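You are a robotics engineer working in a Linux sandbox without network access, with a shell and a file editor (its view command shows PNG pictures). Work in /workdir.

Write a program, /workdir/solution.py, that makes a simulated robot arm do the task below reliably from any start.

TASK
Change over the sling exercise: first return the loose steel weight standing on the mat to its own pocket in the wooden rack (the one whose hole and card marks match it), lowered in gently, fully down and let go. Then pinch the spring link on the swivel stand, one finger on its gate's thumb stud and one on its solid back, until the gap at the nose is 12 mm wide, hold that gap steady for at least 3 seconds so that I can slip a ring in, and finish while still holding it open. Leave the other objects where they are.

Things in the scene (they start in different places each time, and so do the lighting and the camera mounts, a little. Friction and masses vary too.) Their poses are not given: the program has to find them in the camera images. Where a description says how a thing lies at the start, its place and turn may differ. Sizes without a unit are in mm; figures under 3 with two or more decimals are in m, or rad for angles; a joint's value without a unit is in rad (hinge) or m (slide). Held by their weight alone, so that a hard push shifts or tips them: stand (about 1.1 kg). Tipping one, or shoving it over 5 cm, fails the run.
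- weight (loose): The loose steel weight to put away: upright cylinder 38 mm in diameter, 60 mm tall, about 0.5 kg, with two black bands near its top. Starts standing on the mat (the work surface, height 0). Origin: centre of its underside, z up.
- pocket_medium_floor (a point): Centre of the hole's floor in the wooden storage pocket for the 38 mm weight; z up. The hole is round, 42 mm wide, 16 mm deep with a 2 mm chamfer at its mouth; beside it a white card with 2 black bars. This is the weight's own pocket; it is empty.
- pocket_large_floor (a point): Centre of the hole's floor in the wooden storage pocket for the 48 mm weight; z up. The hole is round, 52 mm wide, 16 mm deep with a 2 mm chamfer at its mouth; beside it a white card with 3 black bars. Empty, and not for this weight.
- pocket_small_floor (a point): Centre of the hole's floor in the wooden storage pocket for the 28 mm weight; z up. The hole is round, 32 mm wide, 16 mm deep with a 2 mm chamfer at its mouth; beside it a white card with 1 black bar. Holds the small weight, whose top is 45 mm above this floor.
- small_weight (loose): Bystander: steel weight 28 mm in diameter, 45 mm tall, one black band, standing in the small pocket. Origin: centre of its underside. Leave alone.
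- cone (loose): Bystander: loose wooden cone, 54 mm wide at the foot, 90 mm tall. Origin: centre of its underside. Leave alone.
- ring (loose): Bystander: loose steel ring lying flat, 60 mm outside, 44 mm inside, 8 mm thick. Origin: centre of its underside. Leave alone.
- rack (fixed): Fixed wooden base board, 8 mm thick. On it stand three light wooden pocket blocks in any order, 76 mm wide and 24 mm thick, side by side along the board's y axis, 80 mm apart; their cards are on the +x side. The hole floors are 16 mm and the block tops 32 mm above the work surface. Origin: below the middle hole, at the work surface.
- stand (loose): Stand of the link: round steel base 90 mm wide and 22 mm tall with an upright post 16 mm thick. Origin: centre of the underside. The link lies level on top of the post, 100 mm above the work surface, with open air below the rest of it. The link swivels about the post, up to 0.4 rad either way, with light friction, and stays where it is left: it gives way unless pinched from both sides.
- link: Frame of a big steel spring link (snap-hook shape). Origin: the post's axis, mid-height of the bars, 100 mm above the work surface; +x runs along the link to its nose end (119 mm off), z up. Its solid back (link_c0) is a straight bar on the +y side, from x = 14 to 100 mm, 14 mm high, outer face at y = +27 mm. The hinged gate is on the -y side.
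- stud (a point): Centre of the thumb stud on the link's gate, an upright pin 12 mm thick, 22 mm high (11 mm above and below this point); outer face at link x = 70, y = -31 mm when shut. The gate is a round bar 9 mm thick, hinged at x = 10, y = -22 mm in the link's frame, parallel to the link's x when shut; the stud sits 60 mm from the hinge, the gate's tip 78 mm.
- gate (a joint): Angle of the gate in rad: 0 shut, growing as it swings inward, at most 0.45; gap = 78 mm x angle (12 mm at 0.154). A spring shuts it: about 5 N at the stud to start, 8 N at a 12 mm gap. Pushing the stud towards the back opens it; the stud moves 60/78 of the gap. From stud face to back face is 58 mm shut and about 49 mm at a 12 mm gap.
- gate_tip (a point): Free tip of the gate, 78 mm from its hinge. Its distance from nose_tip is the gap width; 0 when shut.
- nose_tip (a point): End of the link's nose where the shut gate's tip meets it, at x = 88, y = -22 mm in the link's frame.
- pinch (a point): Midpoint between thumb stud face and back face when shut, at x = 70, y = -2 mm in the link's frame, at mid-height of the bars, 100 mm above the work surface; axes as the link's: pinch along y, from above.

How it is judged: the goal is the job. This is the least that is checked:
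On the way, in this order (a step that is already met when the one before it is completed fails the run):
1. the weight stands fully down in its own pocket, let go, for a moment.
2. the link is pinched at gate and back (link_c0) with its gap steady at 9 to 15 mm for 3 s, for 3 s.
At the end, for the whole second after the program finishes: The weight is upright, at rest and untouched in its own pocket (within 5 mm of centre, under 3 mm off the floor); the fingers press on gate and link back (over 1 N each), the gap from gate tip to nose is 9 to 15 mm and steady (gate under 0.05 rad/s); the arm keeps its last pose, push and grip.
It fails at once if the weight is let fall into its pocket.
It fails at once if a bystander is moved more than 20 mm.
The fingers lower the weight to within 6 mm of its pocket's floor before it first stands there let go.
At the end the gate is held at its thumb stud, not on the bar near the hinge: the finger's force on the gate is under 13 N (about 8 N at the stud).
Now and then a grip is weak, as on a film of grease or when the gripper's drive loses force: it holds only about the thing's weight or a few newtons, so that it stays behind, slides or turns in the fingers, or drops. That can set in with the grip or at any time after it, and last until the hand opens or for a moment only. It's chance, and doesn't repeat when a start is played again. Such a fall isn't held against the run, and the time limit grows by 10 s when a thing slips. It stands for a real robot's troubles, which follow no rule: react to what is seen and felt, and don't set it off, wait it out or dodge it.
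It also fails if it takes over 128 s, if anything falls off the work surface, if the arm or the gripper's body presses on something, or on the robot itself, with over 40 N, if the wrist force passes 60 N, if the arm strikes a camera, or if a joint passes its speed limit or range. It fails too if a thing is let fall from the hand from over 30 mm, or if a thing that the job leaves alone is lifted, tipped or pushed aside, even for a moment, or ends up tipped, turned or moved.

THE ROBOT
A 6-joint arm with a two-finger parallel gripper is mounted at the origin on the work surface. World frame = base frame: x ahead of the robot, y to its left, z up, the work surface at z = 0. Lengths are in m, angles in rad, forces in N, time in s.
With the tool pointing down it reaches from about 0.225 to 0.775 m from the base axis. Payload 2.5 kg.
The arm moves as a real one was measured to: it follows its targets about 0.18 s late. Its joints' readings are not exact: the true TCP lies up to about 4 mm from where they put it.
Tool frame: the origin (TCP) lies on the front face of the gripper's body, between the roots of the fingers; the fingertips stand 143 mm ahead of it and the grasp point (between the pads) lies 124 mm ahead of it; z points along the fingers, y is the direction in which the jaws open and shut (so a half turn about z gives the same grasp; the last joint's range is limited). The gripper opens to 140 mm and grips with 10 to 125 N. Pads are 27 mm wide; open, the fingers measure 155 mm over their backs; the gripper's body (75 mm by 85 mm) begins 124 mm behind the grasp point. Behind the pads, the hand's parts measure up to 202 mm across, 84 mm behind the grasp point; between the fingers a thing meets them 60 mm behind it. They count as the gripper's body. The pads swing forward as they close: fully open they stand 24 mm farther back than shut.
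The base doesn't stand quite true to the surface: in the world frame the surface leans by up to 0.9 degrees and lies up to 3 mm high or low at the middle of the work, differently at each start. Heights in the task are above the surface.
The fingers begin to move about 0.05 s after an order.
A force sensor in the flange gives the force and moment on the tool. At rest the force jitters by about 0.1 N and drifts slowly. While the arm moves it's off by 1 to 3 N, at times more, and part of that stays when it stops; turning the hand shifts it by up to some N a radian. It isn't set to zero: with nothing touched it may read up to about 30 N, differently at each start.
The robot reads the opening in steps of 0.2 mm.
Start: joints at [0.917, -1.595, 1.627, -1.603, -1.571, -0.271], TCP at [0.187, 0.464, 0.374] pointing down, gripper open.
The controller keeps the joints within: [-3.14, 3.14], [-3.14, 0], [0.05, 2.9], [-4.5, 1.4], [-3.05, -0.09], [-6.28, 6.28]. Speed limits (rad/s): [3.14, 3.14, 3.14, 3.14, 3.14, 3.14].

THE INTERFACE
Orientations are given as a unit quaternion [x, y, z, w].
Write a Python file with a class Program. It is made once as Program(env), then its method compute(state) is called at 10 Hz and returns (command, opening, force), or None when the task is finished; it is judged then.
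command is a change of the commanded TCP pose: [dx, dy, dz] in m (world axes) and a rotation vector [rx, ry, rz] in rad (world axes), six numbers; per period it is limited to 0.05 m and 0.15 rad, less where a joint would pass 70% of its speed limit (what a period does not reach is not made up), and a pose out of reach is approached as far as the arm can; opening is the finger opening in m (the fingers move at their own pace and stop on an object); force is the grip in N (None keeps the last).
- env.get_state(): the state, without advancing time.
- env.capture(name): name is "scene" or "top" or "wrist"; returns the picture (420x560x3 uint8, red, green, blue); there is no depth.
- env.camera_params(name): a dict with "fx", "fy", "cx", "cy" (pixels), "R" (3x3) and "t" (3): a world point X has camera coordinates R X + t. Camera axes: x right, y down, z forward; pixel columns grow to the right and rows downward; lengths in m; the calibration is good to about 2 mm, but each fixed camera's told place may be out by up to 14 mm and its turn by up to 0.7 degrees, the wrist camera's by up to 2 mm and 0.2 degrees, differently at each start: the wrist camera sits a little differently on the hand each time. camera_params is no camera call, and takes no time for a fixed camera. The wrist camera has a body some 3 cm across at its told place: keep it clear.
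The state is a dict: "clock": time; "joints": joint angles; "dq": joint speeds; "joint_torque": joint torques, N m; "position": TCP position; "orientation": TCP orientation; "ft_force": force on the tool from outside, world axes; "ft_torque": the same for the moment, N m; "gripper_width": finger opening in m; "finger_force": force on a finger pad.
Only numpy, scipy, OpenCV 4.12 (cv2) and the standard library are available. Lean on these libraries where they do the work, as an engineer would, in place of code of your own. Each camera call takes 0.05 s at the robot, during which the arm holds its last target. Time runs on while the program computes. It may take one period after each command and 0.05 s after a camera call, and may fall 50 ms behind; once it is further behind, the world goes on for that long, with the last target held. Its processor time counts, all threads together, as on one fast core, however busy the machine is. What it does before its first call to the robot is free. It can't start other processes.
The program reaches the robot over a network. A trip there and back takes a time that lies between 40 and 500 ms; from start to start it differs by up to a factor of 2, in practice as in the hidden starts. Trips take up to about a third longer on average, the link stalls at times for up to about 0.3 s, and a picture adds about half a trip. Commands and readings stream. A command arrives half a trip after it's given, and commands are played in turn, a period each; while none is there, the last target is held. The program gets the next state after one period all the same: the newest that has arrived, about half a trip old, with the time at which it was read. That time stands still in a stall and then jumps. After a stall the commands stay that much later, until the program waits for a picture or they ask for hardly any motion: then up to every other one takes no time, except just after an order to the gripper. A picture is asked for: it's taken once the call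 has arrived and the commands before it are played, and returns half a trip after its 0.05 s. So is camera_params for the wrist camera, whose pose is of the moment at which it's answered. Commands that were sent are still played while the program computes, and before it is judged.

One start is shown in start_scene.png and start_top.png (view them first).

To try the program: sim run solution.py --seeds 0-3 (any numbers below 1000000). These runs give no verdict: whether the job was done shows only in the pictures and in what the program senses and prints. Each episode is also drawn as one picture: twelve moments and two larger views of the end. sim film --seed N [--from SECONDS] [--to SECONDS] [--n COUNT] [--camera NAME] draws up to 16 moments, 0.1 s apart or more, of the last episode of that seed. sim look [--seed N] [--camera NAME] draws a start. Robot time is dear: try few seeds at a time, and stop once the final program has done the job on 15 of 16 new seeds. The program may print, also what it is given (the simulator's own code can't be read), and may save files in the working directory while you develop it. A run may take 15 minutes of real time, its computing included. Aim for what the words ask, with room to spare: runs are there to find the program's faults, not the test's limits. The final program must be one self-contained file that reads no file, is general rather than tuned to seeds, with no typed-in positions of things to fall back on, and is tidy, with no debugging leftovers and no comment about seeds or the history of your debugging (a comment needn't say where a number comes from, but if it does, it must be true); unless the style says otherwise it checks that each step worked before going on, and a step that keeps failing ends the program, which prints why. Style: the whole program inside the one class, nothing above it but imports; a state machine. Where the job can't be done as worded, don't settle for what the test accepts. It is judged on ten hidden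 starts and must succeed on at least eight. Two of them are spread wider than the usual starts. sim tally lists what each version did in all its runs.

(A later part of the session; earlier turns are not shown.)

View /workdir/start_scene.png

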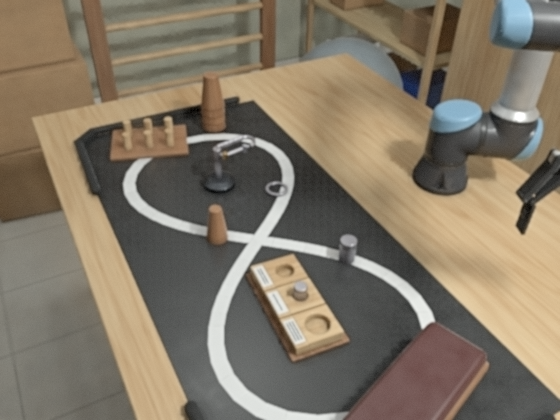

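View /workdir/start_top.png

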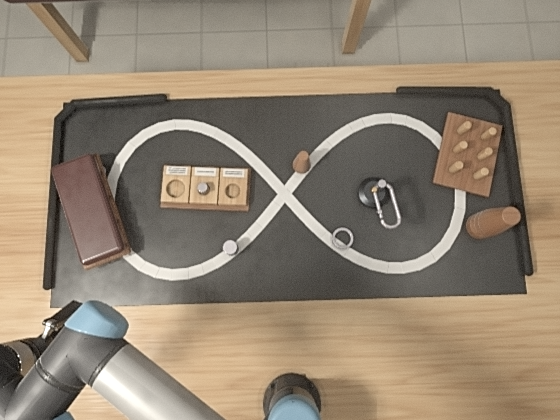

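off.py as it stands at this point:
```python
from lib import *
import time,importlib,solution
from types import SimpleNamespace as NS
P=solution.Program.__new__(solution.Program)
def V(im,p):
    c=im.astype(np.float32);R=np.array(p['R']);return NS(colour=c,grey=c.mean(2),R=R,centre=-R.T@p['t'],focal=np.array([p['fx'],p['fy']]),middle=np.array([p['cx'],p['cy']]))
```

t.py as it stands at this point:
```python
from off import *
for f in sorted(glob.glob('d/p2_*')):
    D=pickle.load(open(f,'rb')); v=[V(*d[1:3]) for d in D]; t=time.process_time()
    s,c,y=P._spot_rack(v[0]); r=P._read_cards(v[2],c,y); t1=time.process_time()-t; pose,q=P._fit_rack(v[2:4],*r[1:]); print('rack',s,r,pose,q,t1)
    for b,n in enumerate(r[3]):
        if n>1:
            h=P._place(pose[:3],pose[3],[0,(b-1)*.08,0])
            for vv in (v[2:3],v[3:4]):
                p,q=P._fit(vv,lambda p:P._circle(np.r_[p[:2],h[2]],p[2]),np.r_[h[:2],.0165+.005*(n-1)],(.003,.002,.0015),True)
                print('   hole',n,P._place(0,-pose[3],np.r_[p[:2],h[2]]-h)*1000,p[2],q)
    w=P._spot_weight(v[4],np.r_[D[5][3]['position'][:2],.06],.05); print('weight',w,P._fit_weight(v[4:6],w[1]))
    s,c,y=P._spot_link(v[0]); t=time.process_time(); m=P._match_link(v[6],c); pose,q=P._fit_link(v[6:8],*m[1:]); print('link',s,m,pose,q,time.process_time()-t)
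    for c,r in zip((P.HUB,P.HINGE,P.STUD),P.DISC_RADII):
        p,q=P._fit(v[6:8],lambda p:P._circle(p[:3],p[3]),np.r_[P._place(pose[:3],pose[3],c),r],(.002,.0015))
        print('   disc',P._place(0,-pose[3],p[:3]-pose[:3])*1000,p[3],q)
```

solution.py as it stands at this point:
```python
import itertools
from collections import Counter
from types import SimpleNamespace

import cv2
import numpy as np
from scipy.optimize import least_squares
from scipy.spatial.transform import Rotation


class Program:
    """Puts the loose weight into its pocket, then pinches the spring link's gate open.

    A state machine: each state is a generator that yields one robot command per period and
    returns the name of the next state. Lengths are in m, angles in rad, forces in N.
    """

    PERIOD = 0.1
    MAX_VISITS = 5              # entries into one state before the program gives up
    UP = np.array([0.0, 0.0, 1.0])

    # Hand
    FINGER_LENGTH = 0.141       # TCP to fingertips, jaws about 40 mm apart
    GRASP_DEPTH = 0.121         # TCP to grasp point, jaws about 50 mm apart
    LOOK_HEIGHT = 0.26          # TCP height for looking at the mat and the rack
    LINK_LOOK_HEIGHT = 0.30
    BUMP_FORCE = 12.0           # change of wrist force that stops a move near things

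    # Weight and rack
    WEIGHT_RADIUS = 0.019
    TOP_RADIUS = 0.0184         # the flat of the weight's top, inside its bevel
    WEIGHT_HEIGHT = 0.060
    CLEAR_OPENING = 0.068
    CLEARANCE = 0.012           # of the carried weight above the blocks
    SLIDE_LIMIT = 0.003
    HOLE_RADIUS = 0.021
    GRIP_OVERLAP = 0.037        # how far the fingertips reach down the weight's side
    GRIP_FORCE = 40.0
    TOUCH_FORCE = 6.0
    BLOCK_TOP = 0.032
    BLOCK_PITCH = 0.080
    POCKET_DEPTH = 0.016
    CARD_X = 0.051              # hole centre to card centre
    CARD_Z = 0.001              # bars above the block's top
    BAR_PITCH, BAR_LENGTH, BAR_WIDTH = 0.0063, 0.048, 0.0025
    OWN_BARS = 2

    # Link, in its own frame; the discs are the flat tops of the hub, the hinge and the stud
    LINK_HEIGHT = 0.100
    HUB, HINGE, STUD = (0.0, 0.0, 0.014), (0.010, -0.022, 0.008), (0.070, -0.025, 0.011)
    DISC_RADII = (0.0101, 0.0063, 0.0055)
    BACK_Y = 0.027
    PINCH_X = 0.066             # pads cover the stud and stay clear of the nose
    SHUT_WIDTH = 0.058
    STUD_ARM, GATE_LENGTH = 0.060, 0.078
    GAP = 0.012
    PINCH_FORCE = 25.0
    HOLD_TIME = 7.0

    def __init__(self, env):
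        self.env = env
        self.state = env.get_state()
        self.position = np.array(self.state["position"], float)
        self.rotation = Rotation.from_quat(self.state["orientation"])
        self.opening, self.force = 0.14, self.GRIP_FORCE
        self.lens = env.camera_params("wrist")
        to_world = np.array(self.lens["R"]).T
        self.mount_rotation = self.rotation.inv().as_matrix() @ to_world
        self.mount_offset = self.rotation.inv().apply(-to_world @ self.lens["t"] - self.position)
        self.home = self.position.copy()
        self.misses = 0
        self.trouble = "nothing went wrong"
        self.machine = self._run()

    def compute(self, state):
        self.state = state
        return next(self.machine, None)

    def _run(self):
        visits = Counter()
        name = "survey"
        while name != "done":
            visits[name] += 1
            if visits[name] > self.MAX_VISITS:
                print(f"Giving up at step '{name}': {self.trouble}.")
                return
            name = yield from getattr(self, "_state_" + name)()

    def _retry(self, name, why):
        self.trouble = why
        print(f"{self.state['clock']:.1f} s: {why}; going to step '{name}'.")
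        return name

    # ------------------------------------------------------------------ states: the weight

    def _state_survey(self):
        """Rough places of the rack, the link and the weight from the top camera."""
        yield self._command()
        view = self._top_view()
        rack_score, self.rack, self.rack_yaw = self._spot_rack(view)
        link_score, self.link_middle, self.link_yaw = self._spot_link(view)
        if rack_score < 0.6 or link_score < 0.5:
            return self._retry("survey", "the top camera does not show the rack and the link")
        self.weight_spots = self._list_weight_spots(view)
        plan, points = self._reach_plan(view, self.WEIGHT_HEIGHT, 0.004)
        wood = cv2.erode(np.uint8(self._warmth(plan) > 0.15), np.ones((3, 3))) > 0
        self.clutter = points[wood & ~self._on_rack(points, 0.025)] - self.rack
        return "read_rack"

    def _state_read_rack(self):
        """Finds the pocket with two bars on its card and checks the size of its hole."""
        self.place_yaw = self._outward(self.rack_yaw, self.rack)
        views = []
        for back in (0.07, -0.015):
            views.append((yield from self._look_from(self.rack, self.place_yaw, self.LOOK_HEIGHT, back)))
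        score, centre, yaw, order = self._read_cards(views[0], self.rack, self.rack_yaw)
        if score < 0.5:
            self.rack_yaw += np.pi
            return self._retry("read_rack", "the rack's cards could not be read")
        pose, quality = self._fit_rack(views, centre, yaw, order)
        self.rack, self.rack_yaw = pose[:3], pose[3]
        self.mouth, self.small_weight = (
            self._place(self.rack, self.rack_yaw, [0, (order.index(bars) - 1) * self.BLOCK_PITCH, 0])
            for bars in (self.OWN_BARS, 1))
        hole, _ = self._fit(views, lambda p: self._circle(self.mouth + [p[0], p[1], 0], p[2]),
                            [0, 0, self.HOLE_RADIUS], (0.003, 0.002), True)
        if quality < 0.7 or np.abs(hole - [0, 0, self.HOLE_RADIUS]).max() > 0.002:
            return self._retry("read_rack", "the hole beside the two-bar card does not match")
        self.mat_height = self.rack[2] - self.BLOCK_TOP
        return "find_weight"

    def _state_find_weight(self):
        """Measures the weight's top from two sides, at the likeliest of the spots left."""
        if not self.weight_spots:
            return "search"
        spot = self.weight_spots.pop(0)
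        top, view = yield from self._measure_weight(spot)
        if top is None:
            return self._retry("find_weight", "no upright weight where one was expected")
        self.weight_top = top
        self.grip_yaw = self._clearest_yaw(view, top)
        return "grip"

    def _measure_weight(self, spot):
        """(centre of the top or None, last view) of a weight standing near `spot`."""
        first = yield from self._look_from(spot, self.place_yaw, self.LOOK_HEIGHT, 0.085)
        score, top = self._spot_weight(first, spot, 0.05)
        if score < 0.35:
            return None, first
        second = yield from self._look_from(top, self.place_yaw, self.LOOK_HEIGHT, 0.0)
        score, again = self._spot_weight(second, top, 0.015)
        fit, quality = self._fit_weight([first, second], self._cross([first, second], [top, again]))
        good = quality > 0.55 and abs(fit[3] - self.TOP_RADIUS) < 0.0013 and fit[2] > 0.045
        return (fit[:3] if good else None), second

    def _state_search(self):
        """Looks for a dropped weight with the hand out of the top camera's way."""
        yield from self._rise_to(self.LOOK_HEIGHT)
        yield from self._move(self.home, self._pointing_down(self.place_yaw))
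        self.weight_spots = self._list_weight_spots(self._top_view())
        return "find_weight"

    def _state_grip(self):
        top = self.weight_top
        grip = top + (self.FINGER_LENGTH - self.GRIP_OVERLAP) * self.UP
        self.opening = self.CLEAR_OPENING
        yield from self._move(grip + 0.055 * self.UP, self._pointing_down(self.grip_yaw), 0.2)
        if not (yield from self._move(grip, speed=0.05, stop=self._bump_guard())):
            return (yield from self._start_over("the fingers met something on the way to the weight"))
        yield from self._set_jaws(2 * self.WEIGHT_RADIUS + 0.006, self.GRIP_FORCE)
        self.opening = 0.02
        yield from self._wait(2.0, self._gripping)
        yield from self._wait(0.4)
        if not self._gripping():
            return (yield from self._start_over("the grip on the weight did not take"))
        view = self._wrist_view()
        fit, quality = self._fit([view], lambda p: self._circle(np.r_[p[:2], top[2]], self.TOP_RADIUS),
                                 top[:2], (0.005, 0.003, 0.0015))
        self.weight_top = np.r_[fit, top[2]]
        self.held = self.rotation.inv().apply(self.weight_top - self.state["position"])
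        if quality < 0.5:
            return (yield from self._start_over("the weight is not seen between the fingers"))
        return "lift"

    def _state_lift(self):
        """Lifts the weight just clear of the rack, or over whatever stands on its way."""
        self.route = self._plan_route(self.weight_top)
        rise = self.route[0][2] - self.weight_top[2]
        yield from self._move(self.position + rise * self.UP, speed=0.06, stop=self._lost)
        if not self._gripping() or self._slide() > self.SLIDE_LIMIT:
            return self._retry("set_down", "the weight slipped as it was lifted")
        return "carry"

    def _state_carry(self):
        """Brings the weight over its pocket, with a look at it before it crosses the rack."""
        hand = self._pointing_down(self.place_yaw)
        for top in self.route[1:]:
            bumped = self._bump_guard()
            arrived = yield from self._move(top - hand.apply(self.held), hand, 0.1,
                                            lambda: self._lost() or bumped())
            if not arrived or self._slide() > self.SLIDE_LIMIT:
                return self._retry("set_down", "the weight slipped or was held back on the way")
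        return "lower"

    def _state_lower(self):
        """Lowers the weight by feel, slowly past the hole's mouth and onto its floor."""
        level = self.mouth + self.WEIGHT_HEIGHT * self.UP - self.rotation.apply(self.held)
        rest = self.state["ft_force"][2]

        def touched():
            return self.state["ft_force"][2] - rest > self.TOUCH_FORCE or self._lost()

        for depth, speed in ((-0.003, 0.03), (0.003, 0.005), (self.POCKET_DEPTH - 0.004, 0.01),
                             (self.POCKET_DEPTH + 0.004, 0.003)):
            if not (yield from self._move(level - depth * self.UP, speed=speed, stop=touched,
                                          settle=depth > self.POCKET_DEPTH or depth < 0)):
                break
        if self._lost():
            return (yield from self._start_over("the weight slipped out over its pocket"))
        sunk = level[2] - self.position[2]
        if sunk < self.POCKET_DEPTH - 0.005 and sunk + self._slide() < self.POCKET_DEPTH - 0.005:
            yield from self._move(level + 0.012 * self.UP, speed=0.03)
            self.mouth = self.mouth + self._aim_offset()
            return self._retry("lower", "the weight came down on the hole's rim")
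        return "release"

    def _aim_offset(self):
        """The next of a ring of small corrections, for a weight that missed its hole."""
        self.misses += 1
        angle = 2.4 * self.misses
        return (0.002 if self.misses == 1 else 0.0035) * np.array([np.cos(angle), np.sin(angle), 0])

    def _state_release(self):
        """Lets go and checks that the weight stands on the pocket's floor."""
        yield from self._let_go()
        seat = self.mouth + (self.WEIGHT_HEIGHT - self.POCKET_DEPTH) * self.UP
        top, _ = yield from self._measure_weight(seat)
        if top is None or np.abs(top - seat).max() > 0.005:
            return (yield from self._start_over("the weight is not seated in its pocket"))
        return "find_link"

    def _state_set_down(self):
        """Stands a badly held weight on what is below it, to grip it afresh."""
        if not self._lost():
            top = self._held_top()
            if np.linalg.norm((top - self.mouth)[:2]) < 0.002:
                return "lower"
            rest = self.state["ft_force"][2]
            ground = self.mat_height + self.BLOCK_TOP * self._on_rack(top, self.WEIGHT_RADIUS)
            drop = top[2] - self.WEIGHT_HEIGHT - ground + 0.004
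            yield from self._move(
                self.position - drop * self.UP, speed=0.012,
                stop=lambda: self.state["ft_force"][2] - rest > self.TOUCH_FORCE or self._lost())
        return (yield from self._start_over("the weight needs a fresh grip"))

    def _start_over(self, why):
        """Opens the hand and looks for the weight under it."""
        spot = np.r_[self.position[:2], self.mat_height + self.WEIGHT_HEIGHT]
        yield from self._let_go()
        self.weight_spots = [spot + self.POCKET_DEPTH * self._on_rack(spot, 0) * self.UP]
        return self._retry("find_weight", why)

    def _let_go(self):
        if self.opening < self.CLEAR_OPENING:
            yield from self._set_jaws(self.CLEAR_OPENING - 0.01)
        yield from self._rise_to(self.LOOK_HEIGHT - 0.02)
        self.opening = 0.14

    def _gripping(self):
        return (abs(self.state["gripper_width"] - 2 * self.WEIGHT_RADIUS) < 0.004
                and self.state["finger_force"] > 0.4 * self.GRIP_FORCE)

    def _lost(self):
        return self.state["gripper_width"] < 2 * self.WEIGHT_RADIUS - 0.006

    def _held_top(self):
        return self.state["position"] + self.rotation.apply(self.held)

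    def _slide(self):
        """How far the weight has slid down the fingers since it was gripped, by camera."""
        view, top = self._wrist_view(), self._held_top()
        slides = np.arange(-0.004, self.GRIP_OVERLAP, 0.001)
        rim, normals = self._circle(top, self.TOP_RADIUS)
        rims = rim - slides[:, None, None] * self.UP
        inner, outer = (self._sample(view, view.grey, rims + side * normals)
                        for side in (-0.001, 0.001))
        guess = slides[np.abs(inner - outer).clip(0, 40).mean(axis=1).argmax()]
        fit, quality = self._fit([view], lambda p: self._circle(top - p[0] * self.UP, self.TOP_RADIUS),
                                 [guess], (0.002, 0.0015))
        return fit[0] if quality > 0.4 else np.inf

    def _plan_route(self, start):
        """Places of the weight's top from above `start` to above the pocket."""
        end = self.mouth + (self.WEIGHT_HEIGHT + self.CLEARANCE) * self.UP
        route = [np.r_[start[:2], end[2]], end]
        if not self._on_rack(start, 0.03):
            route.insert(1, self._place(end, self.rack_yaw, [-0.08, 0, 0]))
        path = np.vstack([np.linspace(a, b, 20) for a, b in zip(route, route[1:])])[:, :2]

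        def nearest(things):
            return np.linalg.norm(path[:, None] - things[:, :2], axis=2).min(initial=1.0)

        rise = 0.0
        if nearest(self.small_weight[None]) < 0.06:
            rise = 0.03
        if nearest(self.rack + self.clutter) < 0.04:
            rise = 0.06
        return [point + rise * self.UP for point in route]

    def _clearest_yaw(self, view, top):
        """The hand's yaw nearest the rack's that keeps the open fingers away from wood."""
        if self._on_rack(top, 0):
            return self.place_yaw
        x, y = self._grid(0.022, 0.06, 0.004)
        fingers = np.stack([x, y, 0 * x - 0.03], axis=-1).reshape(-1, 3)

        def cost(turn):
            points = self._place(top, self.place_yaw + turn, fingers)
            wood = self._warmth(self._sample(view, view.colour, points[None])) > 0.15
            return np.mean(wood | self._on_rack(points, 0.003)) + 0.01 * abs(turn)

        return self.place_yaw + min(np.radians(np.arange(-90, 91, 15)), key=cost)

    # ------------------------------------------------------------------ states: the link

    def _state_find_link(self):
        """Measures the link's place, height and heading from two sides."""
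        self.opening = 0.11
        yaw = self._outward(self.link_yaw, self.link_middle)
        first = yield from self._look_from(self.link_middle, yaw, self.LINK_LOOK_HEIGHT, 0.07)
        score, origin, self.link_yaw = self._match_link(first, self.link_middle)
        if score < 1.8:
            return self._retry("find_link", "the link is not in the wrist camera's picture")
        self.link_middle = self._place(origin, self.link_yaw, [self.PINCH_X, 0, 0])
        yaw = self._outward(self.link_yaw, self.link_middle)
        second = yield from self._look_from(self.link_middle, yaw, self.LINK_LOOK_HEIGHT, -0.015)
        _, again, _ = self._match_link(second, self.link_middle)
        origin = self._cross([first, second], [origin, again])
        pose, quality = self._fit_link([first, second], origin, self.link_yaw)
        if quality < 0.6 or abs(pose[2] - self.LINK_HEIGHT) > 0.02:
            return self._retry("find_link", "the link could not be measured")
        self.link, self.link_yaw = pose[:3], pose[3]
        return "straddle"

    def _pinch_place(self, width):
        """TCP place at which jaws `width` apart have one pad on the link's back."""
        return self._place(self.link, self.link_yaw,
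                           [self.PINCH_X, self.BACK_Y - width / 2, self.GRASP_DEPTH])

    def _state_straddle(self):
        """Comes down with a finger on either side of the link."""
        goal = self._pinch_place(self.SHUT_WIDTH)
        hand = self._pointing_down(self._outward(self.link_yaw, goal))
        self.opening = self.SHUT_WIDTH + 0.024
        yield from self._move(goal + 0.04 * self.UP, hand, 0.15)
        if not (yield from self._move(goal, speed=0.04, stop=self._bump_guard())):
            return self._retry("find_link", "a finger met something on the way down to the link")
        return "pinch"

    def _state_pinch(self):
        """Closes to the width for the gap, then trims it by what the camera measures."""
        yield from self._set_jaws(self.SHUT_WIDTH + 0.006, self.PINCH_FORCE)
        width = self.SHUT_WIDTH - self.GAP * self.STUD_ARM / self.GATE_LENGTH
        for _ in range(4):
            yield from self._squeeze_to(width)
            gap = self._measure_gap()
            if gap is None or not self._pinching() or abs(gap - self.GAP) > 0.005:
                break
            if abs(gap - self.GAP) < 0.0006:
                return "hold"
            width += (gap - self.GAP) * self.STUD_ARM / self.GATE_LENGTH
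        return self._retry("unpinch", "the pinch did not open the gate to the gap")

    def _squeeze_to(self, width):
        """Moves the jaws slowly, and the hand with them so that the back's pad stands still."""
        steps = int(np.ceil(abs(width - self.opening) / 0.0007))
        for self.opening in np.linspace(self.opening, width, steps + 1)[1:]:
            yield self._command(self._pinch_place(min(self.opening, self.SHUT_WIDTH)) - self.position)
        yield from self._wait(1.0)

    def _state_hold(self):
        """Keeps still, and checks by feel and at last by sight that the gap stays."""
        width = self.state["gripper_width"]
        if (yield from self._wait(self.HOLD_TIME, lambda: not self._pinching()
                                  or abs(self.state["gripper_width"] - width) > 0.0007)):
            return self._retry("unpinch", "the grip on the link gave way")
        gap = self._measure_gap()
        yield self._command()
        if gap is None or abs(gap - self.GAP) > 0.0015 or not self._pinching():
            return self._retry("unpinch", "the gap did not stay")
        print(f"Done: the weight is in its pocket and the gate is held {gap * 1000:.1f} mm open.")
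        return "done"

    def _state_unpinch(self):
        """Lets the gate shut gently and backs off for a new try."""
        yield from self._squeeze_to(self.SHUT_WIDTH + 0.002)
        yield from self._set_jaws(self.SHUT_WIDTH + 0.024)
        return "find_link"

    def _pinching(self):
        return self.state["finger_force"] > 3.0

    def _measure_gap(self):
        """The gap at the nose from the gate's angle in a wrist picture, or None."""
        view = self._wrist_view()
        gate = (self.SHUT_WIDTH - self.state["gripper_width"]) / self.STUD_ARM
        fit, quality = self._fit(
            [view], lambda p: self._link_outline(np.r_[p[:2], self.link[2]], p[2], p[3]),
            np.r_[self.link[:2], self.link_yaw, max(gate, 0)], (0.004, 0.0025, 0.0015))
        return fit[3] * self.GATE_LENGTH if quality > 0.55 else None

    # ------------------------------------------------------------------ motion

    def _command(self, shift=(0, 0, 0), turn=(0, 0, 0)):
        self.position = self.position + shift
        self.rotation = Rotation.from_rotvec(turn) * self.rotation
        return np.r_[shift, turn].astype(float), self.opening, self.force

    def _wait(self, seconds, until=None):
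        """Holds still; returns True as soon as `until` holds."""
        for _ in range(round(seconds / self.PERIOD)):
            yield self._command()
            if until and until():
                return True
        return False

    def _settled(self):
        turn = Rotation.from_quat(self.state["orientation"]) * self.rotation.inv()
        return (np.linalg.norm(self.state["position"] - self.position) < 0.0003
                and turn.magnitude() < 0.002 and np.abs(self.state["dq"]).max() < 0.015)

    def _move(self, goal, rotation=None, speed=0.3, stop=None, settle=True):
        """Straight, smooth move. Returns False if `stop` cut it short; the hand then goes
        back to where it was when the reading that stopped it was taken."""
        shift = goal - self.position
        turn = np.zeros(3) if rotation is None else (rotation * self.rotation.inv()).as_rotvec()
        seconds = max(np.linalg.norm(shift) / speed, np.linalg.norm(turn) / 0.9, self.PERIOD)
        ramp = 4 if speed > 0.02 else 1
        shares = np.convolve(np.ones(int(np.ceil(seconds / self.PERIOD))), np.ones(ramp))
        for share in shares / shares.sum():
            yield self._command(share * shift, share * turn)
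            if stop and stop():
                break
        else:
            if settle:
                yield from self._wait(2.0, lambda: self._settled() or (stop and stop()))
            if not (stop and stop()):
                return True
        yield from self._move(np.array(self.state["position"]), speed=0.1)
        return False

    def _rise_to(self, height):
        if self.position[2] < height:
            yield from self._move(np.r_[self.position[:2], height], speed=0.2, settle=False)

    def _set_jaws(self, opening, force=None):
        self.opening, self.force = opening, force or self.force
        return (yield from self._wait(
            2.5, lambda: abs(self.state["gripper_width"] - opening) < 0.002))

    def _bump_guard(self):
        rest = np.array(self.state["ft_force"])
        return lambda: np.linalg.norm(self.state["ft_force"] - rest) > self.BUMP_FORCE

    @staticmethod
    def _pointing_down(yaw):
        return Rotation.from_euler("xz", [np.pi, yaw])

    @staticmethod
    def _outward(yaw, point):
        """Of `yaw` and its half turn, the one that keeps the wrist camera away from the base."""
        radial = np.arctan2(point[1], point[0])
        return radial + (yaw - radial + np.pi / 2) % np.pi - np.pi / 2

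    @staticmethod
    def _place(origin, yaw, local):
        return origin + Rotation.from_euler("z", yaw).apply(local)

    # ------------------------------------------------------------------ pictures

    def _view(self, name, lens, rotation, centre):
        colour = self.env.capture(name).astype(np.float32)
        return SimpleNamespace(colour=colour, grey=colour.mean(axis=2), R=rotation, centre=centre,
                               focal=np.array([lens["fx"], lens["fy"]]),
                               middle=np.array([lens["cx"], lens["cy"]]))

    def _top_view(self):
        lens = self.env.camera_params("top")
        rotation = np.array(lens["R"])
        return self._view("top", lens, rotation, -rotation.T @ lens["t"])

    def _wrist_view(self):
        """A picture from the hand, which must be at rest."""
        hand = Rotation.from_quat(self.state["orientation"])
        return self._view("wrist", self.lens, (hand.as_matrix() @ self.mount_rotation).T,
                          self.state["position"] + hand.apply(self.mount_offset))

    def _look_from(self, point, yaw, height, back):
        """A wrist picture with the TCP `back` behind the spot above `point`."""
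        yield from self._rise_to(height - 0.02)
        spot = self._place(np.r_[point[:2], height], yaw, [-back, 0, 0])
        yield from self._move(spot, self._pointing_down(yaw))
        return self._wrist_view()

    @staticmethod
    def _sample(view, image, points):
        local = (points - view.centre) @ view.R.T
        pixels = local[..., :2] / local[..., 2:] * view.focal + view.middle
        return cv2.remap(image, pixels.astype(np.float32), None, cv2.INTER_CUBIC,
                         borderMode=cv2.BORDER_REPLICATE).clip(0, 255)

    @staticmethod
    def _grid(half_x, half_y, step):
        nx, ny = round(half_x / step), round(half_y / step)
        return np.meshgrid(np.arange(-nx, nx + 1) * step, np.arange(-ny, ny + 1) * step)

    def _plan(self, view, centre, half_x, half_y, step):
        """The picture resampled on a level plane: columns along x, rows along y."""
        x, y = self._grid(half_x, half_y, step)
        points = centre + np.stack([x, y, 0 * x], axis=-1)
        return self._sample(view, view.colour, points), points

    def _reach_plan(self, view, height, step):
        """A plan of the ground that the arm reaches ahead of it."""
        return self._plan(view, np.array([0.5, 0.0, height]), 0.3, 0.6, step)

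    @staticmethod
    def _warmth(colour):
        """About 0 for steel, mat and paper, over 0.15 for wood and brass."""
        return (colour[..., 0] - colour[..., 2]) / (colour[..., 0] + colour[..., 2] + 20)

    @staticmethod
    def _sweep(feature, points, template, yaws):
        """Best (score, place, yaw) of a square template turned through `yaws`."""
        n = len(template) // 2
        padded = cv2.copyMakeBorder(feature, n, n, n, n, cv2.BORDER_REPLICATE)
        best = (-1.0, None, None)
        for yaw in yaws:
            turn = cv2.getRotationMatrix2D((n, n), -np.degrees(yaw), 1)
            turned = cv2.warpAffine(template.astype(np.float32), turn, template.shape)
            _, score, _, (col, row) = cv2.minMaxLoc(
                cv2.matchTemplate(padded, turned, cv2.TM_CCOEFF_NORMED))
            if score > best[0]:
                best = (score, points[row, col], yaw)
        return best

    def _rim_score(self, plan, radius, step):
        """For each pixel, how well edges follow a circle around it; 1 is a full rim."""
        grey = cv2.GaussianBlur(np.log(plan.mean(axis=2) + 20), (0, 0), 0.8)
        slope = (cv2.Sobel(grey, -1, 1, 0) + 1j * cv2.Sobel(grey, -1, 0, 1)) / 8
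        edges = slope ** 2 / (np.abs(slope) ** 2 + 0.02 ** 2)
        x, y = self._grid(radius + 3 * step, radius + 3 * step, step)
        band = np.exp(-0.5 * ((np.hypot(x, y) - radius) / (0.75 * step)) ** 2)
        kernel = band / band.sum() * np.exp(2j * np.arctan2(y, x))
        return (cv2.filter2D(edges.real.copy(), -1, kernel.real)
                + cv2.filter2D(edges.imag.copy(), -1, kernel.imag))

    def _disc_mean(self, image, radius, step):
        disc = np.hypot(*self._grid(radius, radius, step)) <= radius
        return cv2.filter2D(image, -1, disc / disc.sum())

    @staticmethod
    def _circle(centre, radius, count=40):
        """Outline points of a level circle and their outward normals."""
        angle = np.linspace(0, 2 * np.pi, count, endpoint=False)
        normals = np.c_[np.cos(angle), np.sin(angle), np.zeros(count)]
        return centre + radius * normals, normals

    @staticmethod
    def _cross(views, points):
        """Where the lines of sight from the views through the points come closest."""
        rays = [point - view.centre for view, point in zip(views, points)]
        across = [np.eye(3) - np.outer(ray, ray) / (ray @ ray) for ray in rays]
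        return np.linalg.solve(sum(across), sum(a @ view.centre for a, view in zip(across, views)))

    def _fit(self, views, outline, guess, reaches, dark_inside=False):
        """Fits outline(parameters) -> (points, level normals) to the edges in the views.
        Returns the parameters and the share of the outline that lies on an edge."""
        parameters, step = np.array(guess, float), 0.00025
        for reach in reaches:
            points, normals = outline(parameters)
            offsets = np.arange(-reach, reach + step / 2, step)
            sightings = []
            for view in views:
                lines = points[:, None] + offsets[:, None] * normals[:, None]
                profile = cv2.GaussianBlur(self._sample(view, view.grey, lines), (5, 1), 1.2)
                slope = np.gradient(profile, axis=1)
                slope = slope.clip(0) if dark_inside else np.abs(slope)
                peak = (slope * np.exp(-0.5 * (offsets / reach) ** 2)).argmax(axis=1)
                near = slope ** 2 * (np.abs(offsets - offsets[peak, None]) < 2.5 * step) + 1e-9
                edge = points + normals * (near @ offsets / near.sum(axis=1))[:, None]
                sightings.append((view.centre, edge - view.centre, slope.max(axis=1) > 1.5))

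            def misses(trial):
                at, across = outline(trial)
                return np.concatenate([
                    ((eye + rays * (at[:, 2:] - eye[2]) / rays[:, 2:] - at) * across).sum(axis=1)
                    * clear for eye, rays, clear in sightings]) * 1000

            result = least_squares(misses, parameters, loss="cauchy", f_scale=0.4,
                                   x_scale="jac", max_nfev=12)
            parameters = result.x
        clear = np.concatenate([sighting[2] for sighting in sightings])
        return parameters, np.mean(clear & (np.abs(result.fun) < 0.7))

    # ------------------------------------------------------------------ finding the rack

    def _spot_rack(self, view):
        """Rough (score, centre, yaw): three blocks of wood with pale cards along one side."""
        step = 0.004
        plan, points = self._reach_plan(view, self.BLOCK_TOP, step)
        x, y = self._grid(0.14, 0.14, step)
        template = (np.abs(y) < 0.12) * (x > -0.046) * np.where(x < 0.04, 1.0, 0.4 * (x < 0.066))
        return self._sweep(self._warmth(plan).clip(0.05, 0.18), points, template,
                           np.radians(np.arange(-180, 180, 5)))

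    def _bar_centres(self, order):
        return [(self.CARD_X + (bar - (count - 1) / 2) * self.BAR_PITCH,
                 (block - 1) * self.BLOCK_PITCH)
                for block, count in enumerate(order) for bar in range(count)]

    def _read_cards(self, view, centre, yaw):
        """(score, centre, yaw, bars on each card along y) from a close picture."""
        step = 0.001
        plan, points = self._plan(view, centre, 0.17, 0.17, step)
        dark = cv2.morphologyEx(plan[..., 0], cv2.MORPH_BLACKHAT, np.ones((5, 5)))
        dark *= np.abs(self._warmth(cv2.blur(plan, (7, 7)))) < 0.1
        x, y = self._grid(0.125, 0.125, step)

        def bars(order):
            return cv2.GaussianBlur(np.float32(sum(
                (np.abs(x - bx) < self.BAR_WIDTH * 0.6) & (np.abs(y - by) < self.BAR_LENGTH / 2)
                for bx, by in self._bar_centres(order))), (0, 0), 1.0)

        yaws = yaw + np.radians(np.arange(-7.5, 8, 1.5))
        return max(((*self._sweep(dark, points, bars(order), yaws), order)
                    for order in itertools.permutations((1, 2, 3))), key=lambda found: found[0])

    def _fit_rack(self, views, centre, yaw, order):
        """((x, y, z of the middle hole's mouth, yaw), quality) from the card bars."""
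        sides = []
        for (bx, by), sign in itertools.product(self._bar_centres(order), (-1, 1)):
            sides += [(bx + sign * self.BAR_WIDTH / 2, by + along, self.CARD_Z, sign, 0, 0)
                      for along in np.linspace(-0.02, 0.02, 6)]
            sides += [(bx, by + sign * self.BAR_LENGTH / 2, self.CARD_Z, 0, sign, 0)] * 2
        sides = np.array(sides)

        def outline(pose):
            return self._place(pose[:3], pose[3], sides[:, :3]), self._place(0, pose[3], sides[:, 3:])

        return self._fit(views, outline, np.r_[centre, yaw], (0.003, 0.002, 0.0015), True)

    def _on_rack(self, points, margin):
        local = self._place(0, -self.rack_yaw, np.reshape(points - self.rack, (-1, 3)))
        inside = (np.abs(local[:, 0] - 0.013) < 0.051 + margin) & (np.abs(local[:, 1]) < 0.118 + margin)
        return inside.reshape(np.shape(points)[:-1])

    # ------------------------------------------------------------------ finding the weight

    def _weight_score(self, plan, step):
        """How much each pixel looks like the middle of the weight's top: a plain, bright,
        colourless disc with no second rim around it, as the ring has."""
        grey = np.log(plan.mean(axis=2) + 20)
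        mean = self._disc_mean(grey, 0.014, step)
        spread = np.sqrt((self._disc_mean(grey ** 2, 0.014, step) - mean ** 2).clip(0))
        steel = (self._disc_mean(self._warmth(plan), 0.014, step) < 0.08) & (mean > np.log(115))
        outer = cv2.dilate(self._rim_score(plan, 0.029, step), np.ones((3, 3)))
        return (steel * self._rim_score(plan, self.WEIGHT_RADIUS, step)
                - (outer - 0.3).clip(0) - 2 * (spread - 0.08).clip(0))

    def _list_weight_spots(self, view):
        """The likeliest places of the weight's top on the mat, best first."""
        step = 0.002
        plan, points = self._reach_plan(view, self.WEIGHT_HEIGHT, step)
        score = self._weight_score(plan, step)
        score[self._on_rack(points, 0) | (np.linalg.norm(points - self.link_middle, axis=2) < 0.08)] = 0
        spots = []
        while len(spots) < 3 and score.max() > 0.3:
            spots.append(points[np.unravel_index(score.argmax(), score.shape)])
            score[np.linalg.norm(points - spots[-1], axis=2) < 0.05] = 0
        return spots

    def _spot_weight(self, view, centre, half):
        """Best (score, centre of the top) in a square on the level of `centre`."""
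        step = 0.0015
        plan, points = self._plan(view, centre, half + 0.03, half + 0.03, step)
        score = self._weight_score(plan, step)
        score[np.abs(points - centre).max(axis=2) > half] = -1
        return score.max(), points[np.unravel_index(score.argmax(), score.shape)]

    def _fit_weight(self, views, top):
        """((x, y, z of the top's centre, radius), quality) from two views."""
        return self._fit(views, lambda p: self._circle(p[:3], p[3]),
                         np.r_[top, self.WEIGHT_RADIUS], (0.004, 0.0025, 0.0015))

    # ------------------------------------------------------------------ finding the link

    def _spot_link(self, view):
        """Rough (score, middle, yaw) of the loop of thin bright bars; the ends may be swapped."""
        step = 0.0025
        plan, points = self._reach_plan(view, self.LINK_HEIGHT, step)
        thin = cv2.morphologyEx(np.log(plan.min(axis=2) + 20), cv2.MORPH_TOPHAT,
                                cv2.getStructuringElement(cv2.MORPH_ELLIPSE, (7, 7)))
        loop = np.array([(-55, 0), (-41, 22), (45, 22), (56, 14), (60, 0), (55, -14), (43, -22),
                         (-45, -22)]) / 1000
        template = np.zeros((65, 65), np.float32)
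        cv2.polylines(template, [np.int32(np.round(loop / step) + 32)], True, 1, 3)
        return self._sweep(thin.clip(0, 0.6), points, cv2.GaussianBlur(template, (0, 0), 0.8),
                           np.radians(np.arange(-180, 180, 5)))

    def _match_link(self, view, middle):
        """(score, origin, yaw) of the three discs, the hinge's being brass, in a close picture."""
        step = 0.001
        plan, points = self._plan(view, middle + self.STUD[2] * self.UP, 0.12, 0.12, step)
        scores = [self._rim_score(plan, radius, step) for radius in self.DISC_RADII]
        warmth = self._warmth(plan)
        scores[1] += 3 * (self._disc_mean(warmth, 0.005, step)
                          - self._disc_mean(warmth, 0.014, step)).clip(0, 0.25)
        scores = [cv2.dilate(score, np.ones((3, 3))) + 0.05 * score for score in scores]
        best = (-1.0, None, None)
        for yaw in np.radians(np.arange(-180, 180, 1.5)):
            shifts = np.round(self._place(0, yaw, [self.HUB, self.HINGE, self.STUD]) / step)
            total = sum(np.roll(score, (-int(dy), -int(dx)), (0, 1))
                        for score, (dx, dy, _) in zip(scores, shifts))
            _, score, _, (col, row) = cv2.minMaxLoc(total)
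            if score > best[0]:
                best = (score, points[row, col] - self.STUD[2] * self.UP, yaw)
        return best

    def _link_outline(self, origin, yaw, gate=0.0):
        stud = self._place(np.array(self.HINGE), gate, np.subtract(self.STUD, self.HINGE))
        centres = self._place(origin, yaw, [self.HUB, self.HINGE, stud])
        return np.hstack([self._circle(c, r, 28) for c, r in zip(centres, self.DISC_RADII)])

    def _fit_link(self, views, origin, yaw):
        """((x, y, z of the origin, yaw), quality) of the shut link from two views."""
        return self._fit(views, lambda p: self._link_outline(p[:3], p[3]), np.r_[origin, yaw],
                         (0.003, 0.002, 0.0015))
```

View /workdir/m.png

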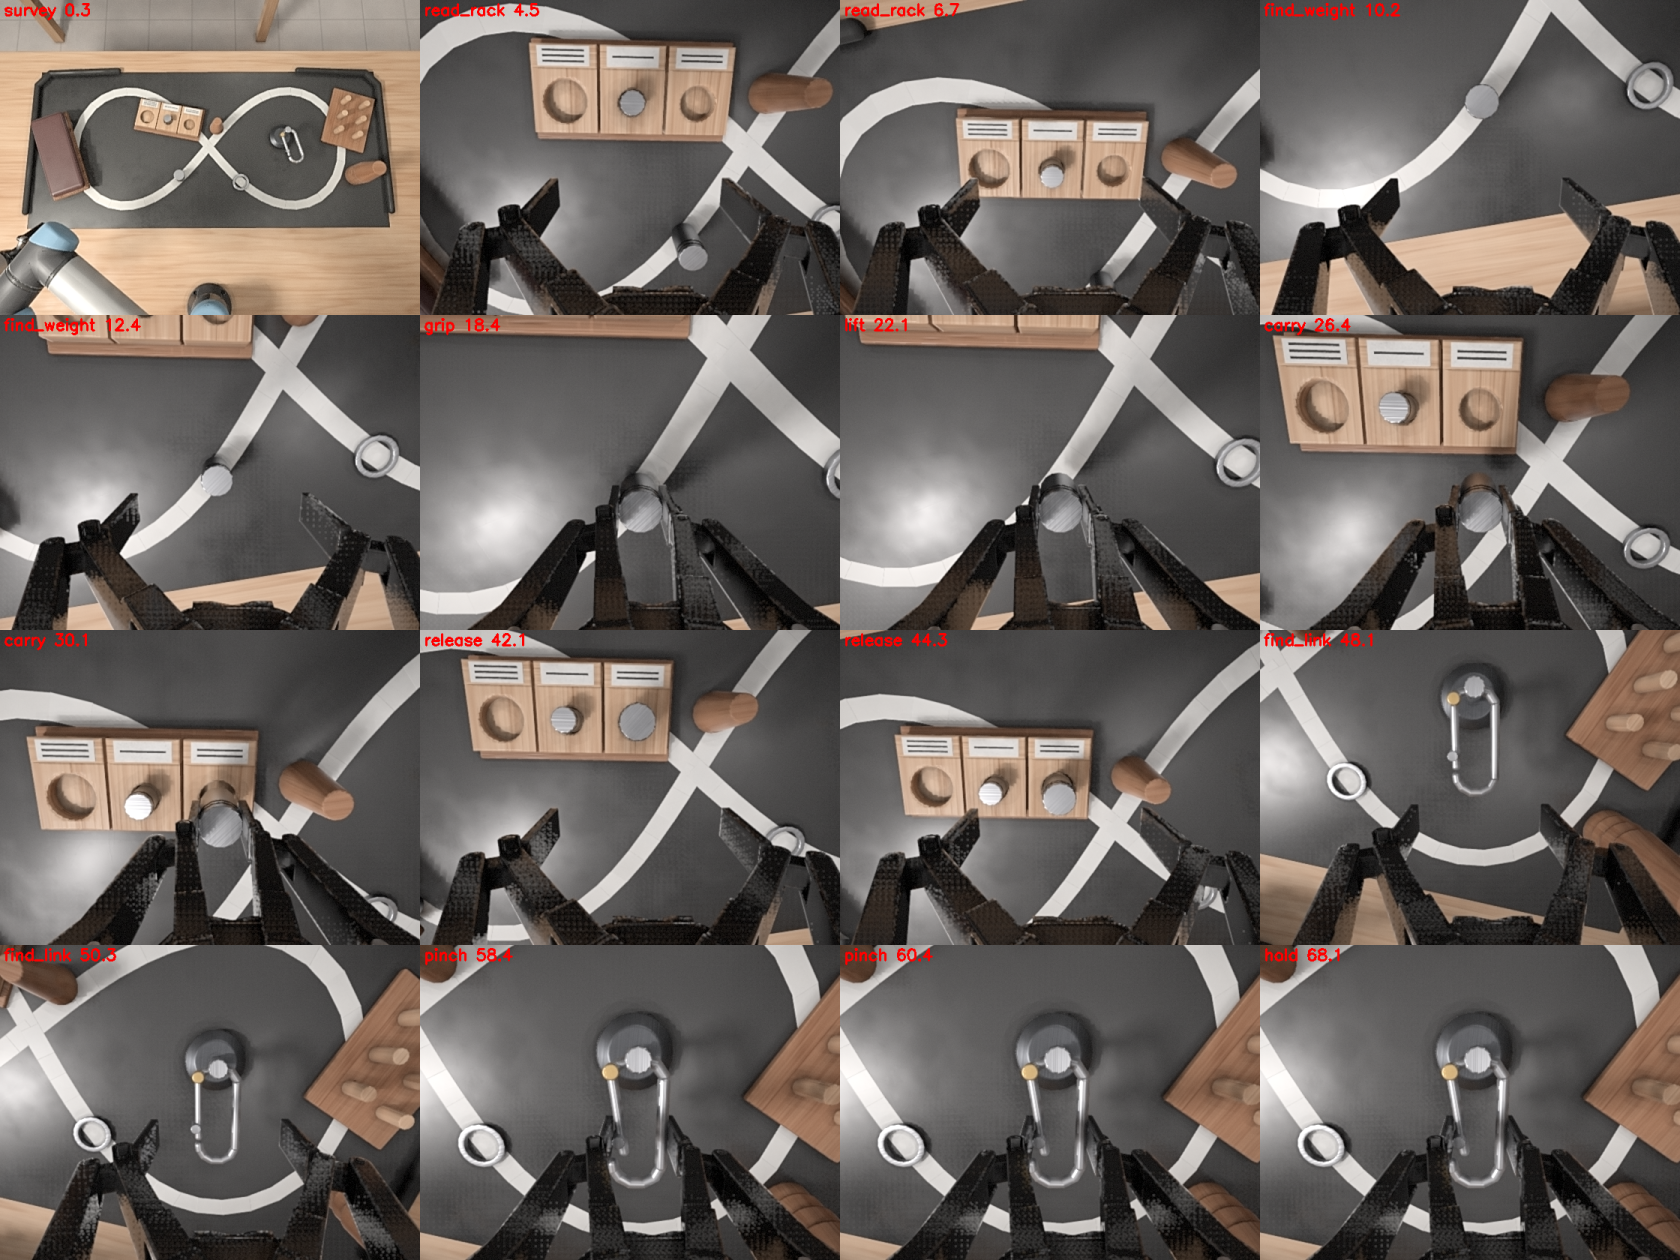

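```bash
cd /workdir; cat > t.py <<'E'
from off import *
L,Vs,A=pickle.load(open('d/r_4722578887.pkl','rb')); print(A['held'])
o=[]
for i in (5,8):
    v=V(*Vs[i][2:4]); c=A['weight_top'] if i==5 else A['mouth']+[0,0,.072]
    im=P._plan(v,c,.04,.04,.0002)[0].astype(np.uint8); cv2.circle(im,(200,200),92,(255,0,0)); o.append(im)
v=V(*Vs[-1][2:4]); im=P._plan(v,P._place(A['link'],A['link_yaw'],[.06,0,0]),.08,.04,.0002)[0].astype(np.uint8); o.append(im)
cv2.imwrite('m.png',np.hstack(o)[...,::-1])
E
python3 t.py
```

View /workdir/m.png

```text
[0.0009 0.0012 0.1043]
```

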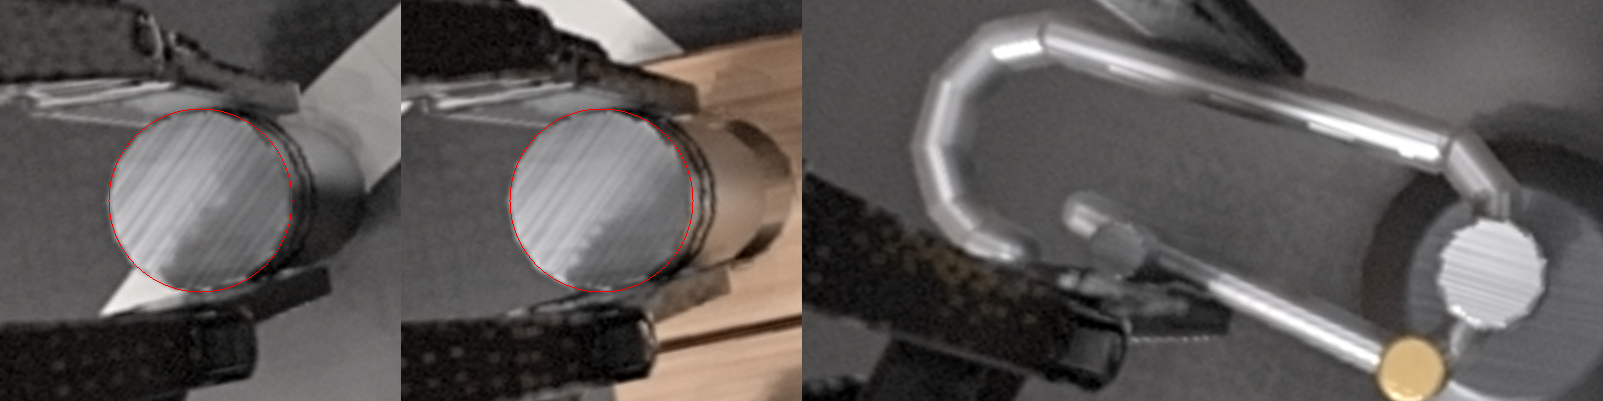

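```bash
cd /workdir; python3 - <<'E'
s=open('solution.py').read()
def rep(a,b):
    global s
    assert s.count(a)==1,a
    s=s.replace(a,b)
def between(a,b,new):
    global s
    i=s.index(a); j=s.index(b,i); s=s[:i]+new+s[j:]
between("    def _measure_gap","    # ------------------------------------------------------------------ motion",'''    def _measure_gap(self):
        """The gap at the nose, from the angle between gate and back in a wrist picture."""
        view = self._wrist_view()
        back = self._bar_heading(view, (0.057, 0.022, 0), (-0.038, 0.038), (-0.1, 0.1))
        gate = self._bar_heading(view, (*self.HINGE[:2], 0), (0.010, 0.050), (-0.1, 0.35))
        return (gate - back) * self.GATE_LENGTH

''')
between("    def _link_outline","    def _fit_link",'''    def _bar_heading(self, view, pivot, span, angles):
        """The turn about `pivot`, in the link's frame, along which a bar looks most even."""
        along, across = np.meshgrid(np.arange(*span, 0.0005), np.arange(-0.006, 0.006, 0.0003))
        strip = np.stack([along, across, 0 * along], axis=-1).reshape(-1, 3)

        def sharpness(angle):
            points = self._place(self.link, self.link_yaw, self._place(np.array(pivot), angle, strip))
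            grey = self._sample(view, view.grey, points.reshape(*along.shape, 3))
            return np.sum(np.diff(grey, axis=0).mean(axis=1) ** 2)

        return max(np.arange(*angles, 0.002), key=sharpness)

''')
between("        return self._fit(views, lambda p: self._link_outline","(0.003, 0.002, 0.0015))",'''        def outline(pose):
            centres = self._place(pose[:3], pose[3], [self.HUB, self.HINGE, self.STUD])
            return np.hstack([self._circle(c, r, 28) for c, r in zip(centres, self.DISC_RADII)])

        return self._fit(views, outline, np.r_[origin, yaw], ''')
between("    def _state_pinch","    def _squeeze_to",'''    def _state_pinch(self):
        """Closes to the width that gives the gap, and checks it by feel and by sight."""
        yield from self._set_jaws(self.SHUT_WIDTH + 0.004, self.PINCH_FORCE)
        yield from self._squeeze_to(self.PINCH_WIDTH - self.PAD_GIVE)
        yield from self._wait(2.0, self._pinching)
        yield from self._wait(0.3)
        if not (self._pinching() and abs(self._measure_gap() - self.GAP) < self.GAP_TOLERANCE):
            return self._retry("unpinch", "the pinch did not open the gate to the gap")
        return "hold"

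''')
rep("""self.SHUT_WIDTH)) - self.position)
        yield from self._wait(1.0)
""","""self.SHUT_WIDTH)) - self.position)
""")
between("    def _state_hold","    def _state_unpinch",'''    def _state_hold(self):
        """Keeps still, and checks by feel and at last by sight that the gap stays."""
        if (yield from self._wait(self.HOLD_TIME, lambda: not self._pinching())):
            return self._retry("unpinch", "the grip on the link gave way")
        gap = self._measure_gap()
        let_up = yield from self._wait(0.3, lambda: not self._pinching())
        if let_up or abs(gap - self.GAP) > self.GAP_TOLERANCE:
            return self._retry("unpinch", "the gap did not stay")
        print(f"Done: the weight is in its pocket and the gate is held {gap * 1000:.1f} mm open.")
        return "done"

''')
rep("""        return self.state["finger_force"] > 3.0
""","""        return (abs(self.state["gripper_width"] - self.PINCH_WIDTH) < 0.0008
                and 3.0 < self.state["finger_force"] < 13.0)
""")
rep("    GAP = 0.012\n","""    GAP, GAP_TOLERANCE = 0.012, 0.002
    PINCH_WIDTH = SHUT_WIDTH - GAP * STUD_ARM / GATE_LENGTH
    PAD_GIVE = 0.0005           # how much the pads and the drive yield to the gate's spring
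""")
rep("    LOOK_HEIGHT = 0.26 ","    PAD_SWING = 0.11            # how far the pads advance for each length that the jaws close\n    LOOK_HEIGHT = 0.26 ")
between('        """TCP place at which jaws',"    def _state_straddle",'''        """TCP place at which jaws `width` apart have one pad on the link's back. The gripped
        weight, centred by the jaws, showed how far to the side the camera sees things."""
        height = self.GRASP_DEPTH + self.PAD_SWING * (self.SHUT_WIDTH - width)
        place = self._place(self.link, self.link_yaw, [self.PINCH_X, self.BACK_Y - width / 2, height])
        return place - self.pinch_rotation.apply([0, self.held[1], 0])

''')
rep("""        goal = self._pinch_place(self.SHUT_WIDTH)
        hand = self._pointing_down(self._outward(self.link_yaw, goal))
""","""        self.pinch_rotation = self._pointing_down(self._outward(self.link_yaw, self.link_middle))
        goal = self._pinch_place(self.SHUT_WIDTH)
""")
rep("goal + 0.04 * self.UP, hand, 0.15)","goal + 0.04 * self.UP, self.pinch_rotation, 0.15)")
rep("""        turn = Rotation.from_quat(self.state["orientation"]) * self.rotation.inv()
        return (np.linalg.norm(self.state["position"] - self.position) < 0.0003
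                and turn.magnitude() < 0.002 and""","""        \"\"\"At rest at the target, allowing for the arm's sag under load.\"\"\"
        turn = Rotation.from_quat(self.state["orientation"]) * self.rotation.inv()
        return (np.linalg.norm(self.state["position"] - self.position) < 0.0013
                and turn.magnitude() < 0.006 and""")
rep("max() < 0.015)","max() < 0.012)")
open('solution.py','w').write(s)
E
cat > t.py <<'E'
from off import *
L,Vs,A=pickle.load(open('d/r_4722578887.pkl','rb')); P.__dict__.update(A)
for i in range(-5,0):
    P._wrist_view=lambda:V(*Vs[i][2:4]); t=time.process_time(); print(P._measure_gap(),time.process_time()-t)
E
python3 t.py; cat solution.py devtail.py > dev.py; sim run dev.py --seeds 1-8 > o.txt; grep -v "^         _" o.txt | grep -v drawn | awk '/^seed/{printf "\n"} {gsub(/^ +/,""); printf "%s | ",$0}'; grep -E "_measure_gap|_slide" o.txt | awk '{printf "%s %.1f; ",$1,$2*1000}'
```

```text
-0.0007800000000000007 0.059675378
-0.0006240000000000005 0.05855918800000004
0.01076400000000001 0.05694608599999995
0.01201200000000001 0.05757161599999994
0.01201200000000001 0.059193618999999975

seed 1: ran (61.44 s, 0.93 s of it while the program computed) | peaks (forces smoothed over 0.04 s; joint_speed as a share of its limit): {'wrist_N': 16.48, 'joint_speed': 0.25} | printed: | TAG 4848264513 | 0.2 survey | 0.3 read_rack | 6.0 find_weight | 11.6 grip | 17.5 lift | 20.0 carry | 25.7 lower | 31.5 release | 36.5 find_link | 43.2 straddle | 47.6 pinch | 51.0 hold | Done: the weight is in its pocket and the gate is held 11.5 mm open. | 
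seed 2: ran (53.36 s, 0.94 s of it while the program computed) | peaks (forces smoothed over 0.04 s; joint_speed as a share of its limit): {'wrist_N': 13.26, 'joint_speed': 0.31} | printed: | TAG 4848406043 | 0.2 survey | 0.3 read_rack | 5.9 find_weight | 10.8 grip | 16.1 lift | 18.5 carry | 23.8 lower | 29.2 release | 34.4 s: the weight is not seated in its pocket; going to step 'find_weight'. | 34.4 find_weight | 38.2 s: no upright weight where one was expected; going to step 'find_weight'. | 38.2 find_weight | 38.2 search | 41.5 find_weight | 46.6 s: no upright weight where one was expected; going to step 'find_weight'. | 46.6 find_weight | 51.3 s: no upright weight where one was expected; going to step 'find_weight'. | Giving up at step 'find_weight': no upright weight where one was expected. | 
seed 3: ran (65.86 s, 0.99 s of it while the program computed) | peaks (forces smoothed over 0.04 s; joint_speed as a share of its limit): {'wrist_N': 16.8, 'joint_speed': 0.24} | printed: | TAG 4848309122 | 0.2 survey | 0.4 read_rack | 6.7 find_weight | 12.6 grip | 19.2 lift | 22.1 carry | 28.6 lower | 35.0 release | 40.3 find_link | 46.9 straddle | 51.6 pinch | 55.1 hold | Done: the weight is in its pocket and the gate is held 12.0 mm open. | 
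seed 4: ran (65.46 s, 0.96 s of it while the program computed) | peaks (forces smoothed over 0.04 s; joint_speed as a share of its limit): {'wrist_N': 24.07, 'joint_speed': 0.22} | printed: | TAG 4848562084 | 0.3 survey | 0.3 read_rack | 6.9 find_weight | 12.8 grip | 19.0 lift | 21.8 carry | 28.3 lower | 34.6 release | 40.0 find_link | 46.7 straddle | 51.2 pinch | 54.7 hold | Done: the weight is in its pocket and the gate is held 11.2 mm open. | 
seed 5: ran (57.01 s, 0.9 s of it while the program computed) | peaks (forces smoothed over 0.04 s; joint_speed as a share of its limit): {'wrist_N': 14.2, 'joint_speed': 0.25} | printed: | TAG 4884223071 | 0.3 survey | 0.4 read_rack | 5.6 find_weight | 10.7 grip | 15.8 lift | 18.2 carry | 23.1 lower | 30.1 release | 34.4 find_link | 40.1 straddle | 43.8 pinch | 46.9 hold | Done: the weight is in its pocket and the gate is held 11.4 mm open. | 
seed 6: ran (59.03 s, 0.9 s of it while the program computed) | peaks (forces smoothed over 0.04 s; joint_speed as a share of its limit): {'wrist_N': 11.94, 'joint_speed': 0.22} | printed: | TAG 4890907124 | 0.1 survey | 0.2 read_rack | 5.7 find_weight | 10.9 grip | 16.3 lift | 18.7 carry | 25.9 lower | 31.4 release | 36.0 find_link | 41.9 straddle | 45.8 pinch | 48.9 hold | Done: the weight is in its pocket and the gate is held 11.2 mm open. | 
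seed 7: ran (62.68 s, 0.92 s of it while the program computed) | peaks (forces smoothed over 0.04 s; joint_speed as a share of its limit): {'wrist_N': 18.65, 'joint_speed': 0.22} | printed: | TAG 4893628601 | 0.2 survey | 0.4 read_rack | 6.2 find_weight | 11.6 grip | 17.4 lift | 19.8 carry | 26.8 lower | 33.4 release | 38.6 find_link | 44.8 straddle | 48.9 pinch | 52.2 hold | Done: the weight is in its pocket and the gate is held 11.5 mm open. | 
seed 8: ran (64.78 s, 0.86 s of it while the program computed) | peaks (forces smoothed over 0.04 s; joint_speed as a share of its limit): {'wrist_N': 13.85, 'joint_speed': 0.2} | printed: | TAG 4899523908 | 0.3 survey | 0.4 read_rack | 6.4 find_weight | 12.1 grip | 18.1 lift | 20.7 carry | 28.7 lower | 35.1 release | 40.0 find_link | 46.7 straddle | 51.0 pinch | 54.3 hold | Done: the weight is in its pocket and the gate is held 11.7 mm open. | 8 run | _slide -2.3; _slide 0.7; _slide 0.7; _measure_gap 11.4; _measure_gap 11.5; _slide -0.9; _slide 0.4; _slide 0.7; _slide 0.5; _slide 0.1; _slide 0.6; _measure_gap 11.9; _measure_gap 12.0; _slide -0.2; _slide 0.7; _slide 0.6; _measure_gap 11.2; _measure_gap 11.2; _slide -0.2; _slide -0.1; _slide -0.2; _measure_gap 11.5; _measure_gap 11.4; _slide 0.5; _slide -0.2; _slide -0.1; _measure_gap 11.2; _measure_gap 11.2; _slide -0.0; _slide -0.1; _slide 0.0; _measure_gap 11.5; _measure_gap 11.5; _slide -0.3; _slide -0.5; _slide -0.3; _measure_gap 11.7; _measure_gap 11.7;
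```

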